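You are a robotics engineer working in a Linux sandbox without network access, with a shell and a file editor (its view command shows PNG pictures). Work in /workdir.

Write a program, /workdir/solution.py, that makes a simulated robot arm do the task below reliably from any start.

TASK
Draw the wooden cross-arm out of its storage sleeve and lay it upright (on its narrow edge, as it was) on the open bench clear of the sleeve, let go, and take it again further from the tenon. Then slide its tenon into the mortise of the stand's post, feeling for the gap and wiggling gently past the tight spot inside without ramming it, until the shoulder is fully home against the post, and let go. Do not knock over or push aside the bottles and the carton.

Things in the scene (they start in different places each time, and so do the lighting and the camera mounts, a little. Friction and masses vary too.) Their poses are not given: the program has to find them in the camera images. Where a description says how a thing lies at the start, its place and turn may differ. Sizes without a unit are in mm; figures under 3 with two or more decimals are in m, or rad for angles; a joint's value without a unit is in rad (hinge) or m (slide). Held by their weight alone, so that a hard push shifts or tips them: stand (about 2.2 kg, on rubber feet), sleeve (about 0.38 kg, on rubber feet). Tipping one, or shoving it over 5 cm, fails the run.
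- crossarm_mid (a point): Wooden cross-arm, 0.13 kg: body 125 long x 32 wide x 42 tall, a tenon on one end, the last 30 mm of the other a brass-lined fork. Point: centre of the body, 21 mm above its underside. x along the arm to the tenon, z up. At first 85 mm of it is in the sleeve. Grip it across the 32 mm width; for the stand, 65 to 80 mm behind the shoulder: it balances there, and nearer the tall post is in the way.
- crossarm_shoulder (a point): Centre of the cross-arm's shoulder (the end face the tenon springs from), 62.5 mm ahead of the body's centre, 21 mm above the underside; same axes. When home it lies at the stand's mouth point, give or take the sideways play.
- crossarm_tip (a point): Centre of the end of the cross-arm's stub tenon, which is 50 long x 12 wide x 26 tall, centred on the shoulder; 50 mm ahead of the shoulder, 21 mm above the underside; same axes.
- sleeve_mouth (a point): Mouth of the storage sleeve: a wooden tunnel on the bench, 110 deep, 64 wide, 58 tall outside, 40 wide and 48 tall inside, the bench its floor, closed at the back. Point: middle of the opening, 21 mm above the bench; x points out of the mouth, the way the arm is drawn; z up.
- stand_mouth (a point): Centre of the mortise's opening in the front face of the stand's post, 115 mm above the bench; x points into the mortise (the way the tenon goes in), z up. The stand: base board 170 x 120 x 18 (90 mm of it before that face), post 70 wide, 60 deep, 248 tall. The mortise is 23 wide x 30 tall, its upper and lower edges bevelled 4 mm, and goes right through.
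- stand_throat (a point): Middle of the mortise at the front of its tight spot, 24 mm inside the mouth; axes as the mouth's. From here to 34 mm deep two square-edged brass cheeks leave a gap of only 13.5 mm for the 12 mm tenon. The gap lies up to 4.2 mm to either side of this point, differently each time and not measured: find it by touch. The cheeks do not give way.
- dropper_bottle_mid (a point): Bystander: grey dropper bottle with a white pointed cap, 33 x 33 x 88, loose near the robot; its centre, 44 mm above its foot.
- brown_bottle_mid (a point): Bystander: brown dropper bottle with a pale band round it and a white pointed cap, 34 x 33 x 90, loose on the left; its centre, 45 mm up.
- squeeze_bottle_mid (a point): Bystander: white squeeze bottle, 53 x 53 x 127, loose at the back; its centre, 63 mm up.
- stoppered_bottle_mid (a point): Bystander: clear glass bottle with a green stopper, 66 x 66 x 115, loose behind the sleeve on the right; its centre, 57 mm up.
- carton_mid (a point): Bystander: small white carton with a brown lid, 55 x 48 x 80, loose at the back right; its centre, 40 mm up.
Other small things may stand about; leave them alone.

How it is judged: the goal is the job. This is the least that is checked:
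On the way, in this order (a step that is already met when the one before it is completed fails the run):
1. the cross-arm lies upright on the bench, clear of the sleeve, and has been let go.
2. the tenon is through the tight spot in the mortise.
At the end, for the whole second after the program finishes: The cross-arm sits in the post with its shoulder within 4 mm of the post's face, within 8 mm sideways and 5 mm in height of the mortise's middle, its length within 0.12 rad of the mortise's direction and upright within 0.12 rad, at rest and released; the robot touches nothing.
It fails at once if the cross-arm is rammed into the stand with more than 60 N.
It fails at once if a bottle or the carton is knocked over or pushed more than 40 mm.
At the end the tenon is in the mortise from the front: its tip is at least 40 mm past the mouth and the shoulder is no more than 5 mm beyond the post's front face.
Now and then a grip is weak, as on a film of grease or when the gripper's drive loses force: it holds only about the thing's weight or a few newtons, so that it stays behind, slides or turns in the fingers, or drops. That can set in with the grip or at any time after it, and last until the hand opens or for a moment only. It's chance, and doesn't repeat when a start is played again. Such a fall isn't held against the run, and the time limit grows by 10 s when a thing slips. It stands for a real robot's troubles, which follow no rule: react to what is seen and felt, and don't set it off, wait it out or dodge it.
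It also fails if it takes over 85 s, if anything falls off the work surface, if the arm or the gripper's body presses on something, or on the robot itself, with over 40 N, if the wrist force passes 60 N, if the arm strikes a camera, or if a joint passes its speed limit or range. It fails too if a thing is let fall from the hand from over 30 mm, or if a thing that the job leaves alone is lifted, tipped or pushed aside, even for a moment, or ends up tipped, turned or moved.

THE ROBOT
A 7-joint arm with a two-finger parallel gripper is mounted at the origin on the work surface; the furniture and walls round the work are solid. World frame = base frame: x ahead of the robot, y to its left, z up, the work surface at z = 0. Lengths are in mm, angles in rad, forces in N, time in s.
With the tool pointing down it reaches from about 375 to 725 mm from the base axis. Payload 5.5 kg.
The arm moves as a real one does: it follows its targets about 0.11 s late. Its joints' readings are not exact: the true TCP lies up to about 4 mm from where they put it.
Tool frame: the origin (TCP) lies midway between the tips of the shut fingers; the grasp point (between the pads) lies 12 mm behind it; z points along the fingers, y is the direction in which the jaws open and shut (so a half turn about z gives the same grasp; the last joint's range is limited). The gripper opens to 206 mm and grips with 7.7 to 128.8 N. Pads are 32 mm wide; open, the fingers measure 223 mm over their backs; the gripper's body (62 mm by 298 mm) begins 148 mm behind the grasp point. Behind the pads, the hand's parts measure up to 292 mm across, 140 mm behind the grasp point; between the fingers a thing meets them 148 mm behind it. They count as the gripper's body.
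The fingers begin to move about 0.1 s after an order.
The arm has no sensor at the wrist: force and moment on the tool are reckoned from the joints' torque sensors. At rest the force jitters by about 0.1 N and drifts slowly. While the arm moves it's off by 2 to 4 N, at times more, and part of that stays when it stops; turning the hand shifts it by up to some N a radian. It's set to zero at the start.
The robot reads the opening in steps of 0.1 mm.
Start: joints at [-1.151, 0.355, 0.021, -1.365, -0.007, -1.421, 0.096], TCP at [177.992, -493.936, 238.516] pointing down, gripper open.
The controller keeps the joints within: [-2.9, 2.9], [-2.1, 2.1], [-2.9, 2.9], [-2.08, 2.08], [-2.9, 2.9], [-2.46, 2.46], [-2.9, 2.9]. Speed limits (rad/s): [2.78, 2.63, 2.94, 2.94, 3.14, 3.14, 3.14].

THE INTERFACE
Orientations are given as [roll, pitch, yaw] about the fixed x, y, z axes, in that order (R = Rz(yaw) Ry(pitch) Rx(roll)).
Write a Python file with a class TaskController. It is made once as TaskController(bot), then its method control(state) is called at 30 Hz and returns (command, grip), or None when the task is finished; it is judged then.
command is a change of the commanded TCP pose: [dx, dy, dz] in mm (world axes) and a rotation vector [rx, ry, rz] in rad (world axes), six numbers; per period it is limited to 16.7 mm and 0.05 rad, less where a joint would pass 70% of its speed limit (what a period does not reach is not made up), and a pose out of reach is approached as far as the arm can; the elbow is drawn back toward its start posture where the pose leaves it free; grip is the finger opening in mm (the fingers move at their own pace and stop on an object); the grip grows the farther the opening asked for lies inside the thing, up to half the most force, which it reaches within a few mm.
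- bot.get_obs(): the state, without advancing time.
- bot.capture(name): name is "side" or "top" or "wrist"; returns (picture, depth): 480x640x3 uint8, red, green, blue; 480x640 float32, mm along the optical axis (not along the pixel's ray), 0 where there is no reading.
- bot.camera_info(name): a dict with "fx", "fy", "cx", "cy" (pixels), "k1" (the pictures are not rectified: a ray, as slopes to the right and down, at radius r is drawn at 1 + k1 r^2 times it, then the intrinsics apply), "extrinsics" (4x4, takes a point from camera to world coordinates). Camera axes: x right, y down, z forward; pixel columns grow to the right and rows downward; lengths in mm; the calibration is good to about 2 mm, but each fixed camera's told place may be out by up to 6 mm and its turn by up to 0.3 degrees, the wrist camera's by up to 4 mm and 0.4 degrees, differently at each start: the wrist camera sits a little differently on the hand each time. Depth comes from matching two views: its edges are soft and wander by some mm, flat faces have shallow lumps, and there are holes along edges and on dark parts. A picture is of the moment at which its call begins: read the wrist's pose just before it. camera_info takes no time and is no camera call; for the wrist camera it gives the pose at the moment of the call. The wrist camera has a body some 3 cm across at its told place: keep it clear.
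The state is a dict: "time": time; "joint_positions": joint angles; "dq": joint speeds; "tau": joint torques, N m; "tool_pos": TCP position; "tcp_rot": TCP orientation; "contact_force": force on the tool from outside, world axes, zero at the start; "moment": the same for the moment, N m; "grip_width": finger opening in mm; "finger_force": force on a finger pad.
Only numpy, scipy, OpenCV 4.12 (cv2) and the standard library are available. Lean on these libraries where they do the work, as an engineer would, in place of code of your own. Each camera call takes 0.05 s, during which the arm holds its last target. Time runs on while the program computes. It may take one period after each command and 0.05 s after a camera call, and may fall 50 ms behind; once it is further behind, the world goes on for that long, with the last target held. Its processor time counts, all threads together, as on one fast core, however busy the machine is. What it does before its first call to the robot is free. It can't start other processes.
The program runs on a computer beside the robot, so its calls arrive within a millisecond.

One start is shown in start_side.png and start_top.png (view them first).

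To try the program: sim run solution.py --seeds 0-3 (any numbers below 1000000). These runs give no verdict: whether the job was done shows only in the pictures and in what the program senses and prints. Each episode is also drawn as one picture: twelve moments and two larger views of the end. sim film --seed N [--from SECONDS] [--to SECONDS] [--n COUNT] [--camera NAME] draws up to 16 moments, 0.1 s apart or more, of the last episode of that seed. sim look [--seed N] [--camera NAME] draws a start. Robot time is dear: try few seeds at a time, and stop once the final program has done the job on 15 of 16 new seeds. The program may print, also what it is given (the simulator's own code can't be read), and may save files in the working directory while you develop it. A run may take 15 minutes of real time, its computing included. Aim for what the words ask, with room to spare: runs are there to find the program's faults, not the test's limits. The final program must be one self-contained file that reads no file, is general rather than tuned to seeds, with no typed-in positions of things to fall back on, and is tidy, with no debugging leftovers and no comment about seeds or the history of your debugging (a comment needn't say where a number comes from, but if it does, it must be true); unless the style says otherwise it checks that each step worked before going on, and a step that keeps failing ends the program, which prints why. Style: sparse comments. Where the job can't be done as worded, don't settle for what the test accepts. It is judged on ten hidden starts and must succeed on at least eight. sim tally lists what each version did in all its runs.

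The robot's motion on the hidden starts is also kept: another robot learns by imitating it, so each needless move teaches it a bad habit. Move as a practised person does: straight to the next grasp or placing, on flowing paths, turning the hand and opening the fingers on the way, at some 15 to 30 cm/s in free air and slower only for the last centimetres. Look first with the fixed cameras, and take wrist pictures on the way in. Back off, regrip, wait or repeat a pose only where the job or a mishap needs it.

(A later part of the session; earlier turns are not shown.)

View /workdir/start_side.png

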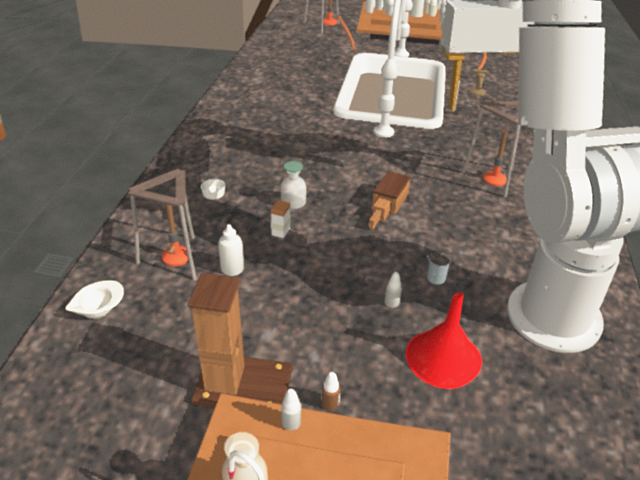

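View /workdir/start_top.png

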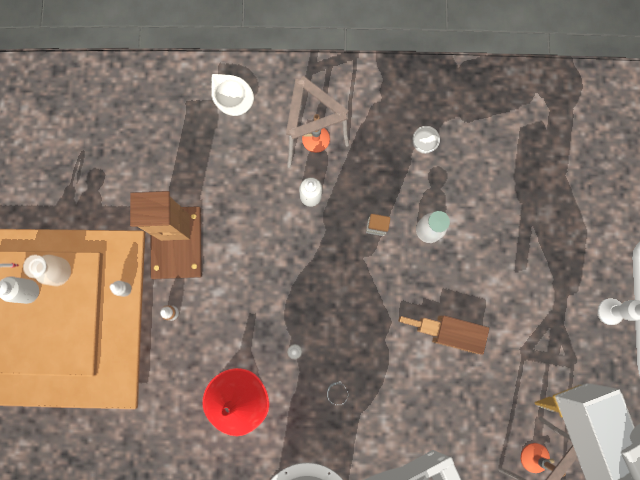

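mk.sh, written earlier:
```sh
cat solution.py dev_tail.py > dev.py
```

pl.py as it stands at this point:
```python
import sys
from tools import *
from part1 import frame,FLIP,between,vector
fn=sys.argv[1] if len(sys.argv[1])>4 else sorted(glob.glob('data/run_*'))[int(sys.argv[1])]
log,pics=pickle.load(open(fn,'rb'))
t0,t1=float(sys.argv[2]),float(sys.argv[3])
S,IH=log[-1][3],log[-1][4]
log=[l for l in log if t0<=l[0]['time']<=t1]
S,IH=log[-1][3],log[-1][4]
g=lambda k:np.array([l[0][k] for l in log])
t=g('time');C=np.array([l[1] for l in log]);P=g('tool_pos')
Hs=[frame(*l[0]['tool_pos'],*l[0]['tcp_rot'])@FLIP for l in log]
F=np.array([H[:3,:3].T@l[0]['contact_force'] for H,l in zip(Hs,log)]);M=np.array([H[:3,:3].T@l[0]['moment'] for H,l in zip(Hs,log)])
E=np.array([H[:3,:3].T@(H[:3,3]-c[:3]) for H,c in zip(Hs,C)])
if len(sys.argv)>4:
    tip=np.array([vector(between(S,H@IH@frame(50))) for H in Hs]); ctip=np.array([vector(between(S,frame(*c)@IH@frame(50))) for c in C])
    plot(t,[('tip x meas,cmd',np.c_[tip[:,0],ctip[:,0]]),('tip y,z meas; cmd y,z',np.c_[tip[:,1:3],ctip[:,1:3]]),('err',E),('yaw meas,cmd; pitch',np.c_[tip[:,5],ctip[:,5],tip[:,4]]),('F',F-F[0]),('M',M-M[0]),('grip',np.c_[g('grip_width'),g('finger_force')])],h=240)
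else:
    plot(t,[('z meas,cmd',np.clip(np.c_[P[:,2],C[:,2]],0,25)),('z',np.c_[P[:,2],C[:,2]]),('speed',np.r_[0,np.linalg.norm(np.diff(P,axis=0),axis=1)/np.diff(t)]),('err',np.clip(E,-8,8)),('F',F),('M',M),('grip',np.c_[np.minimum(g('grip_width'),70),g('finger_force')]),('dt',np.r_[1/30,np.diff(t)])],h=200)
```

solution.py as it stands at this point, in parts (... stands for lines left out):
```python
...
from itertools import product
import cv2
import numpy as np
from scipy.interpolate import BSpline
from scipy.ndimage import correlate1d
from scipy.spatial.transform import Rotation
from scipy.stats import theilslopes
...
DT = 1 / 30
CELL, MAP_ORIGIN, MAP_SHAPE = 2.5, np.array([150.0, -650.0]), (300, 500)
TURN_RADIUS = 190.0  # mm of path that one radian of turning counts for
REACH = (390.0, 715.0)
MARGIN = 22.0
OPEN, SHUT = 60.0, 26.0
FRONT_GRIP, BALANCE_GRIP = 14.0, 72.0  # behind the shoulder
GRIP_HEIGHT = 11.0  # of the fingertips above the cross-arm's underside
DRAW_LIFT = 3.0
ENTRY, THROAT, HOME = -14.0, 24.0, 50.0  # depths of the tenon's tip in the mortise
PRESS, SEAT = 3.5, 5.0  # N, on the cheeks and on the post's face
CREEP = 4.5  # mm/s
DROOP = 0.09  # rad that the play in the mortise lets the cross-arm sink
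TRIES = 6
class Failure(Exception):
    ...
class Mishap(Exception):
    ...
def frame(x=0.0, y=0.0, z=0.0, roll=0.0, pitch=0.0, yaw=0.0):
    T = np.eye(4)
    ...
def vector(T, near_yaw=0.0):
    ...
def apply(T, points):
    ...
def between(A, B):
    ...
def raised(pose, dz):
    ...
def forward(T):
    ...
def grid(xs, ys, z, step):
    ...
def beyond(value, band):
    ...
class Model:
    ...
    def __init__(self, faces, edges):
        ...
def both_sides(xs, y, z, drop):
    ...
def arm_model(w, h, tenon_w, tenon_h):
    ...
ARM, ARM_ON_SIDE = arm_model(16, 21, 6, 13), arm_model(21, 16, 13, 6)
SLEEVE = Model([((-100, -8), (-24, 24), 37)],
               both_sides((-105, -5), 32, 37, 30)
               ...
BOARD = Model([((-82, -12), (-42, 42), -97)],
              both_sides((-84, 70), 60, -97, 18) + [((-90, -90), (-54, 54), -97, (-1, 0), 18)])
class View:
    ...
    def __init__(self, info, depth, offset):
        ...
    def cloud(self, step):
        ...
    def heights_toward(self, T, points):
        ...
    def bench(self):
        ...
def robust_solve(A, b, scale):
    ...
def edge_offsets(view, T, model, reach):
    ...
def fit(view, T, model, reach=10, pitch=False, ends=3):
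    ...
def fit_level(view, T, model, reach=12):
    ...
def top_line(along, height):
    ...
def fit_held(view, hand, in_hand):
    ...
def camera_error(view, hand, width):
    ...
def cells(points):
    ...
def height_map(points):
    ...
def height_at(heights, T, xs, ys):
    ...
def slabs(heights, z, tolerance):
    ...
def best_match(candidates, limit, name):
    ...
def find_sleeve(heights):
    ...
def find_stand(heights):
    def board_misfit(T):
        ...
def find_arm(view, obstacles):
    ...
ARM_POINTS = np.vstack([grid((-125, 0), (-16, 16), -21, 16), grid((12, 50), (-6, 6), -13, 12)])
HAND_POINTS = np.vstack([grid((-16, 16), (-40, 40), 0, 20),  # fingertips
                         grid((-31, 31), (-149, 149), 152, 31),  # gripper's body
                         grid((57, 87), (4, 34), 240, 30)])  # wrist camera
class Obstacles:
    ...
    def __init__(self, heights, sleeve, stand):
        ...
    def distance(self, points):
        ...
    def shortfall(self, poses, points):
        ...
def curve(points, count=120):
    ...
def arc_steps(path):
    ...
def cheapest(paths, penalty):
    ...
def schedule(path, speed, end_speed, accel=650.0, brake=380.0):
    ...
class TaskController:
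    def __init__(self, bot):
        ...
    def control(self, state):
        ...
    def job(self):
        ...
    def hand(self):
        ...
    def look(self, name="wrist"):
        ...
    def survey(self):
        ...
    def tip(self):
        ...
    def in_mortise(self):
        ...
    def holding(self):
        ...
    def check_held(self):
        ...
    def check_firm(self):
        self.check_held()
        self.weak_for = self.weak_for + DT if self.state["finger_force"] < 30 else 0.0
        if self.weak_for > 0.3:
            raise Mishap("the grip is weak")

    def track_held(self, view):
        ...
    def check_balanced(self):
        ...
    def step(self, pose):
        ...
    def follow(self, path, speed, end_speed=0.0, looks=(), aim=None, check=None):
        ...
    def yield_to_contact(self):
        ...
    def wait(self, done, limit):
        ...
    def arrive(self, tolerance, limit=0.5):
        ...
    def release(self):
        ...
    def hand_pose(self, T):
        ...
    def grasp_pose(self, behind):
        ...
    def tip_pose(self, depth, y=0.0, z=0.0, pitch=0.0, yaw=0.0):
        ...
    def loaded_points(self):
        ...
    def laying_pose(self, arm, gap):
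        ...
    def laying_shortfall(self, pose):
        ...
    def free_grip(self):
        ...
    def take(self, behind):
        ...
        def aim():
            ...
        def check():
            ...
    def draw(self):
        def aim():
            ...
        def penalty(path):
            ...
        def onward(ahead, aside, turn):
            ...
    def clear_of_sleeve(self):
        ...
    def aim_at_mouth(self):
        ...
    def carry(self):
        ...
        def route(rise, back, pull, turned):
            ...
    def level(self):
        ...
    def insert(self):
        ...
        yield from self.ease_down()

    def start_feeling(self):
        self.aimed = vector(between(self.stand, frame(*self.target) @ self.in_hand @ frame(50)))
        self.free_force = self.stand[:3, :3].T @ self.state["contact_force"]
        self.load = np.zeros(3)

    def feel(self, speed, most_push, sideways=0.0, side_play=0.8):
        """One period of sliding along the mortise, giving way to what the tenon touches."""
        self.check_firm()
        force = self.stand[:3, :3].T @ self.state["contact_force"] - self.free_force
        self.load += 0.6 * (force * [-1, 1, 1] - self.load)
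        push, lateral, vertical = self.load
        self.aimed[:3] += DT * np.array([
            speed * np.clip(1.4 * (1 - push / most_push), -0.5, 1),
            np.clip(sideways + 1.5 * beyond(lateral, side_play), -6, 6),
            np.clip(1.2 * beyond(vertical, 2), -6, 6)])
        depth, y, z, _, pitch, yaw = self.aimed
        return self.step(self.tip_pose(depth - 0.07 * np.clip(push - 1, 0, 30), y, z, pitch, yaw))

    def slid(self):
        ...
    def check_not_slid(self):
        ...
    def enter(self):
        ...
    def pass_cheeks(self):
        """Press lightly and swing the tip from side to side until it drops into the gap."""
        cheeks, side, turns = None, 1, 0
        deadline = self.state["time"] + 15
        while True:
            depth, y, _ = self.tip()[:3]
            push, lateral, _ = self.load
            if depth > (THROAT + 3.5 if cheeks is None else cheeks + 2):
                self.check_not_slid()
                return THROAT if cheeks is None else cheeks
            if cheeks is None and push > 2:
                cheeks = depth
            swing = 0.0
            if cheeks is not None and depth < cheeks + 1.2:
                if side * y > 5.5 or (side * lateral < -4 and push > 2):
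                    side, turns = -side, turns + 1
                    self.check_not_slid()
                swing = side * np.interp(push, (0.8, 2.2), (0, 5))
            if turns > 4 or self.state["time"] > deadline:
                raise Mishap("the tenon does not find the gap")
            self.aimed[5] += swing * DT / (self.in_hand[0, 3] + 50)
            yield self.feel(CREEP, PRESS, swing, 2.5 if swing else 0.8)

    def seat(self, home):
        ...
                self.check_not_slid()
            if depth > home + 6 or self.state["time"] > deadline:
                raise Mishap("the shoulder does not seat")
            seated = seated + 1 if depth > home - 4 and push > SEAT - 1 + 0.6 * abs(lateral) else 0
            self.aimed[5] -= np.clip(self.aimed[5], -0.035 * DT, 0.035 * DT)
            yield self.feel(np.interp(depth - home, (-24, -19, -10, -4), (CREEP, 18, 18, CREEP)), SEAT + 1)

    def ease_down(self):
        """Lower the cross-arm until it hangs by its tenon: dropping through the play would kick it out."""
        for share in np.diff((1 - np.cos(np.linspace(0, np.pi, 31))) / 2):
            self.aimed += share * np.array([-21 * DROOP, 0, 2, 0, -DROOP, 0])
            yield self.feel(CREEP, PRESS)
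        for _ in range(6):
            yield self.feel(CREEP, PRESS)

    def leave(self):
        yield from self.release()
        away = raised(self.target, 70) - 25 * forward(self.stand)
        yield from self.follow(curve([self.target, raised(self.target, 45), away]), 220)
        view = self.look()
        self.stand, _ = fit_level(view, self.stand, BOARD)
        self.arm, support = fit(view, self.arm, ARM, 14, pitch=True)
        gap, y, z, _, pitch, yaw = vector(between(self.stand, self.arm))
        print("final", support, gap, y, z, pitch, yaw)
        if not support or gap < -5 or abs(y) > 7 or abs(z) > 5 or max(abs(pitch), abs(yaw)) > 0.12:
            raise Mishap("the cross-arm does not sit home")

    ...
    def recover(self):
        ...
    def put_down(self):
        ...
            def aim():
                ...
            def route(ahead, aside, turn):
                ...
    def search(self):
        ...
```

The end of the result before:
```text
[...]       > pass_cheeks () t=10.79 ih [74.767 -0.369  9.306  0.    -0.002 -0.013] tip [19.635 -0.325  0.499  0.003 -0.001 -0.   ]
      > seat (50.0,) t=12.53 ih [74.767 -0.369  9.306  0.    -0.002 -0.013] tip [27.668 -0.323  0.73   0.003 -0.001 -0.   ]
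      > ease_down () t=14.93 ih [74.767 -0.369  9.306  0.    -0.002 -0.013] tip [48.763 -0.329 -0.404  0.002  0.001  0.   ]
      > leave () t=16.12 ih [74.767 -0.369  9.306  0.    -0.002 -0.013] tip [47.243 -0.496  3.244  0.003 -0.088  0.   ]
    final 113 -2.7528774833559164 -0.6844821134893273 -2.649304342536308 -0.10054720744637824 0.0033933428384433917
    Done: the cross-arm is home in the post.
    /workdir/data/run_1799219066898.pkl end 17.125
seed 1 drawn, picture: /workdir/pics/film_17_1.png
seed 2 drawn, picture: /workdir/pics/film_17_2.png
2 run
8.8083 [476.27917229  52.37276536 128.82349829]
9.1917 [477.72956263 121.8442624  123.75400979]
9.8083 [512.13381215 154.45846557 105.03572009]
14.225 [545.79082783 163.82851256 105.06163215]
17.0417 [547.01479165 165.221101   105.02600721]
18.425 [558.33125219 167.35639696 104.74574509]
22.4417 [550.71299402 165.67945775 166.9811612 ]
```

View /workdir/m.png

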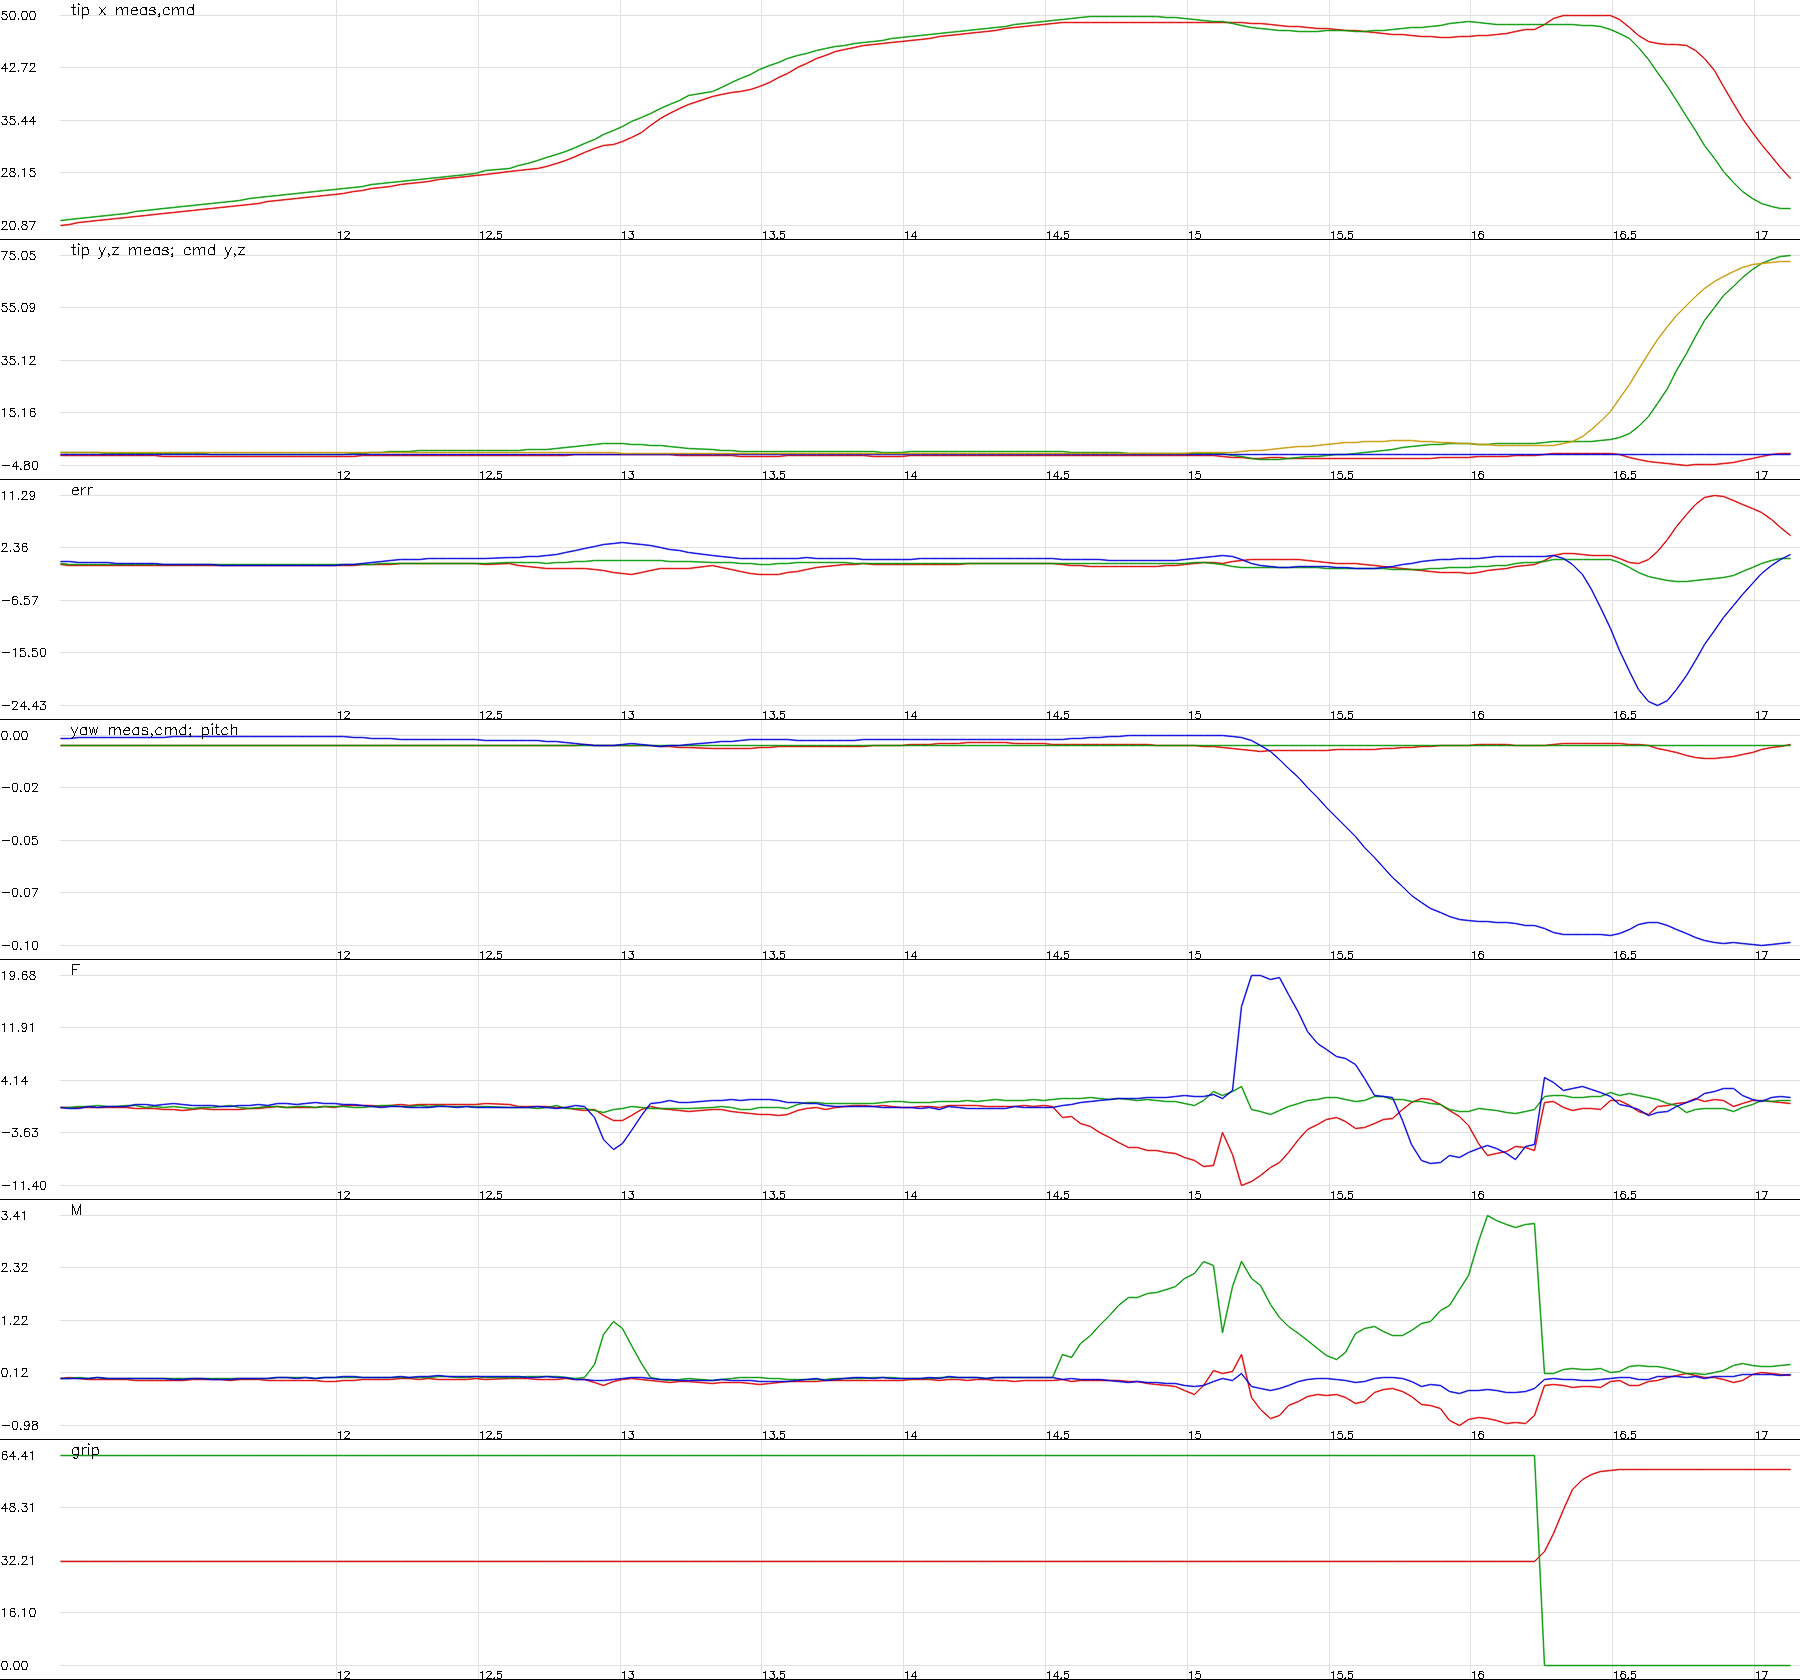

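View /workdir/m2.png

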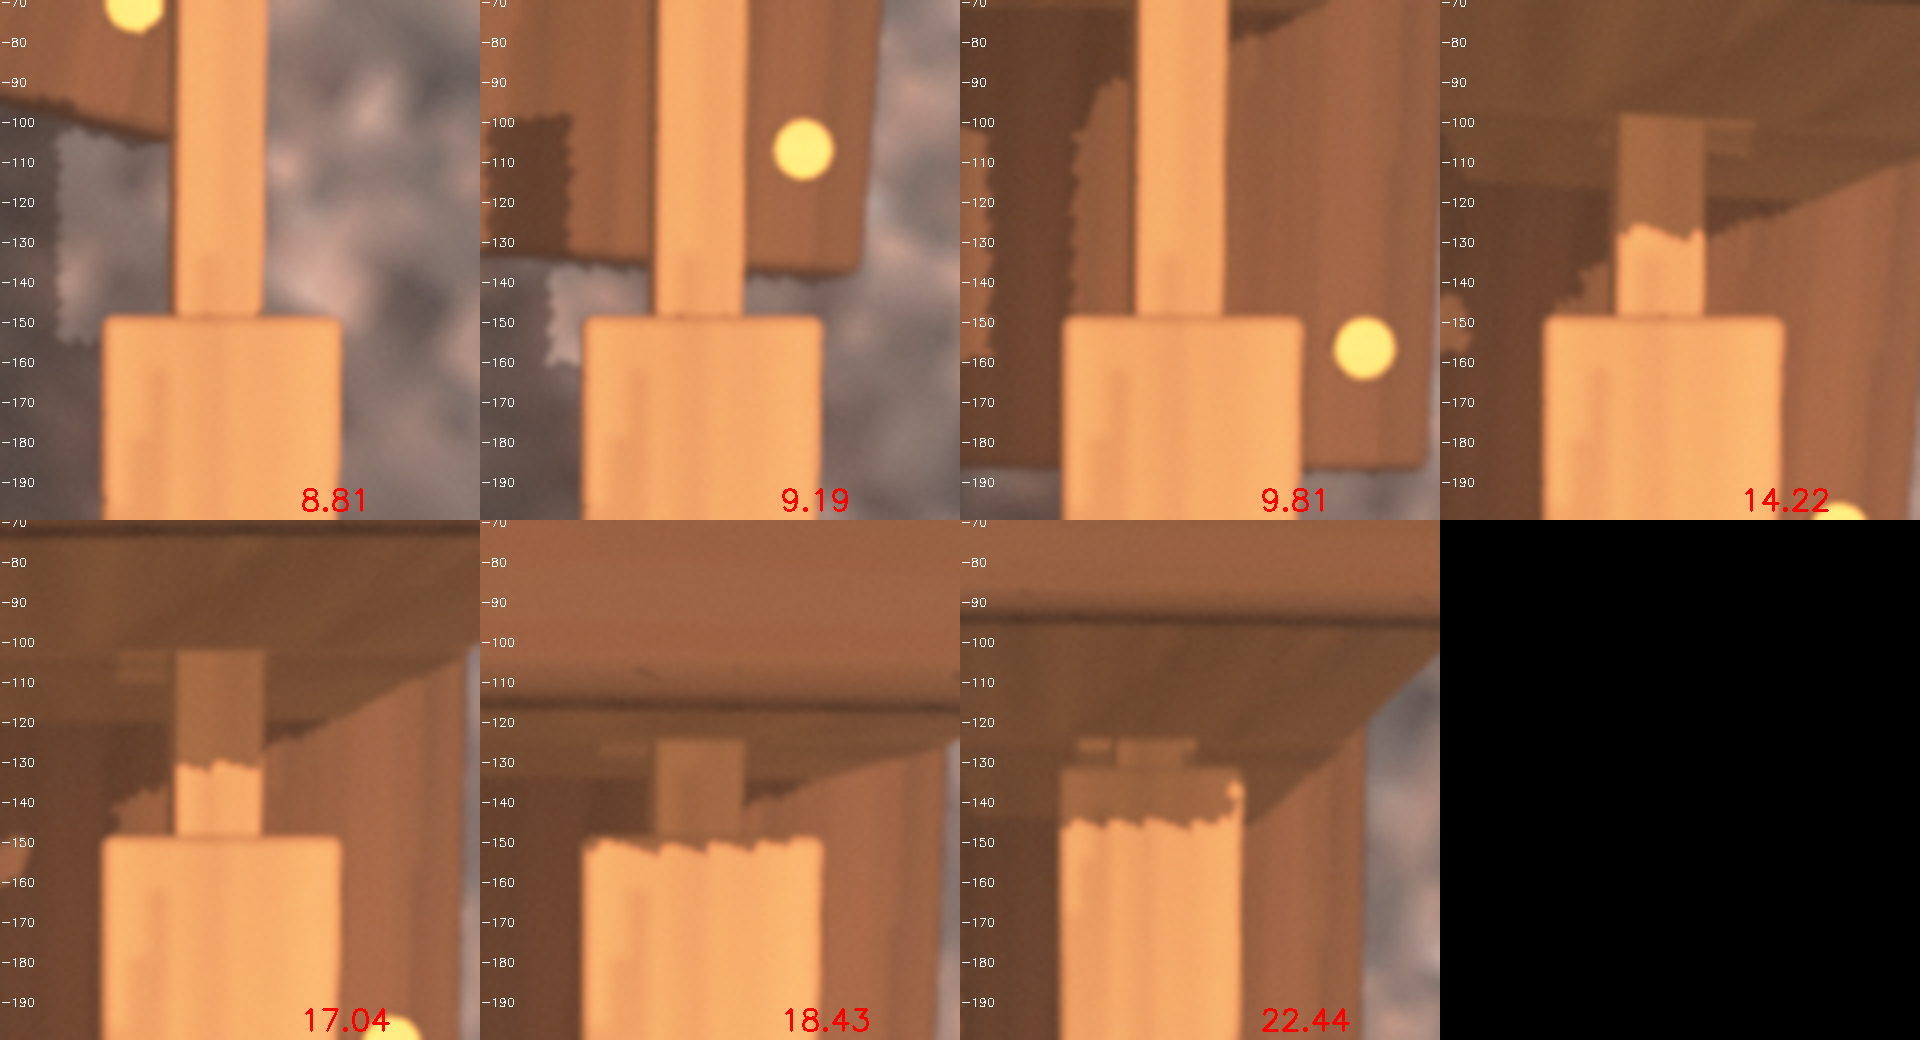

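```bash
cd /workdir; python3 - <<'E'
s=open('solution.py').read()
a=s.index("    def ease_down(self):"); b=s.index("    def leave(self):")
new='''    def ease_down(self):
        """Let the cross-arm sink in a loose grip until it hangs by its tenon; a drop would kick it out."""
        self.grip = self.state["grip_width"] - 0.6
        sink = 2 + DROOP * (self.in_hand[0, 3] + 6)
        for share in np.diff(np.r_[(1 - np.cos(np.linspace(0, np.pi, 25))) / 2, [1] * 6]):
            self.aimed[:3] -= share * np.array([21 * DROOP, 0, sink])
            yield self.feel(CREEP, PRESS, play=(1.5, 8))
        self.in_hand = between(self.hand(), self.stand @ frame(-21 * DROOP, self.aimed[1], -2.5, 0, -DROOP))

'''
s=s[:a]+new+s[b:]
s=s.replace("sideways=0.0, side_play=0.8):","sideways=0.0, play=(0.8, 2)):")
s=s.replace("beyond(lateral, side_play)","beyond(lateral, play[0])").replace("beyond(vertical, 2)","beyond(vertical, play[1])")
s=s.replace("swing, 2.5 if swing else 0.8)","swing, (2.5 if swing else 0.8, 2))")
s=s.replace('''        self.weak_for = self.weak_for + DT if self.state["finger_force"] < 30 else 0.0
''','''        weak = self.grip == SHUT and self.state["finger_force"] < 30
        self.weak_for = self.weak_for + DT if weak else 0.0
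''')
open('solution.py','w').write(s)
E
sh mk.sh; sim run dev.py --seeds 4-5 | tee out.txt; f=($(grep -o '/workdir/data/run[0-9_]*.pkl' out.txt)); cat > ph.py <<'E'
import re,sys,subprocess
txt=open('out.txt').read().split('\nseed ')
k=int(sys.argv[1]); t=txt[k]
f=re.search(r'/workdir/data/run\S+',t)[0]
g=lambda n:re.findall(r'> %s .*? t=([\d.]+)'%n,t)[-1]
subprocess.run(['python3','pl.py',f,g(sys.argv[2]),str(float(g(sys.argv[3]))+.2),'i'])
E
sed -i 's/^S,IH=log\[-1\]\[3\],log\[-1\]\[4\]$/S,IH=log[0][3],log[0][4]/' pl.py
python3 ph.py 0 pass_cheeks leave; cp m.png m3.png;  python3 ph.py 1 pass_cheeks leave
```

View /workdir/m3.png

View /workdir/m.png

```text
seed 4: ran (19.31 s, 0.44 s of it while the program computed)
  peaks (forces smoothed over 0.04 s; joint_speed as a share of its limit): {'wrist_N': 10.89, 'joint_speed': 0.43}
  printed:
      > take (14.0,) t=0.39 ih None tip [ -58.595 -334.185  -94.       0.       0.       1.583]
      > draw () t=4.24 ih [14.01   0.     9.773  0.     0.     0.   ] tip [ -56.598 -335.853  -93.954    0.003   -0.001    1.604]
      > take (72.0,) t=6.12 ih None tip [ -59.668 -203.308  -96.637    0.006   -0.       1.613]
      > carry () t=7.17 ih [74.688  0.     9.56   0.     0.     0.   ] tip [ -59.373 -203.299  -93.872   -0.      -0.001    1.609]
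      > enter () t=9.97 ih [75.455  0.139  6.785  0.     0.001 -0.001] tip [-19.002   3.504   1.491   0.004  -0.002  -0.   ]
      > pass_cheeks () t=11.53 ih [75.455  0.139  6.785  0.     0.001 -0.001] tip [19.651 -0.183  0.577 -0.001 -0.001  0.001]
      > seat (50.0,) t=13.26 ih [75.455  0.139  6.785  0.     0.001 -0.001] tip [27.609 -0.371  0.509 -0.001 -0.001 -0.   ]
      > ease_down () t=15.86 ih [75.455  0.139  6.785  0.     0.001 -0.001] tip [49.626 -0.282 -0.081 -0.001  0.001  0.   ]
      > leave () t=16.86 ih [74.854  1.037 10.418  0.001 -0.088 -0.   ] tip [47.908  0.181  1.994  0.    -0.09   0.   ]
    final 113 -2.856331538495042 -0.8666643883299052 -2.645761923099569 -0.10304273769392469 0.001463099208083296
    Done: the cross-arm is home in the post.
    /workdir/data/run_1799219158766.pkl end 17.8583
seed 5: ran (18.27 s, 0.23 s of it while the program computed)
  peaks (forces smoothed over 0.04 s; joint_speed as a share of its limit): {'wrist_N': 11.15, 'joint_speed': 0.4}
  printed:
      > take (14.0,) t=0.21 ih None tip [  15.919 -332.399  -94.       0.       0.       1.085]
      > draw () t=4.03 ih [14.53   0.     9.813  0.     0.     0.   ] tip [   1.412 -331.857  -94.001    0.002    0.       1.124]
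      > take (72.0,) t=5.41 ih None tip [  52.266 -216.648  -95.051    0.005   -0.001    1.15 ]
      > carry () t=6.46 ih [75.172  0.     9.186  0.     0.     0.   ] tip [  52.797 -216.89   -93.895    0.      -0.001    1.145]
      > enter () t=9.19 ih [75.364 -0.181  8.148 -0.    -0.    -0.007] tip [-18.681   0.803   0.858  -0.     -0.001  -0.   ]
      > pass_cheeks () t=10.74 ih [75.364 -0.181  8.148 -0.    -0.    -0.007] tip [19.657 -0.344  0.569 -0.    -0.001 -0.   ]
      > seat (50.0,) t=12.47 ih [75.364 -0.181  8.148 -0.    -0.    -0.007] tip [27.617 -0.383  0.545 -0.    -0.001 -0.   ]
      > ease_down () t=14.84 ih [75.364 -0.181  8.148 -0.    -0.    -0.007] tip [48.867 -0.716  0.089 -0.001  0.001  0.   ]
      > leave () t=15.84 ih [75.82   2.962 13.091 -0.    -0.089 -0.005] tip [47.908  1.814  1.994 -0.    -0.09   0.   ]
    final 110 -3.2602344575713715 -1.6983974728174358 -3.07219573406667 -0.09535149025555012 0.009185638340221125
    Done: the cross-arm is home in the post.
    /workdir/data/run_1799219158943.pkl end 16.8417
seed 4 drawn, picture: /workdir/pics/film_19_4.png
seed 5 drawn, picture: /workdir/pics/film_19_5.png
2 run
```

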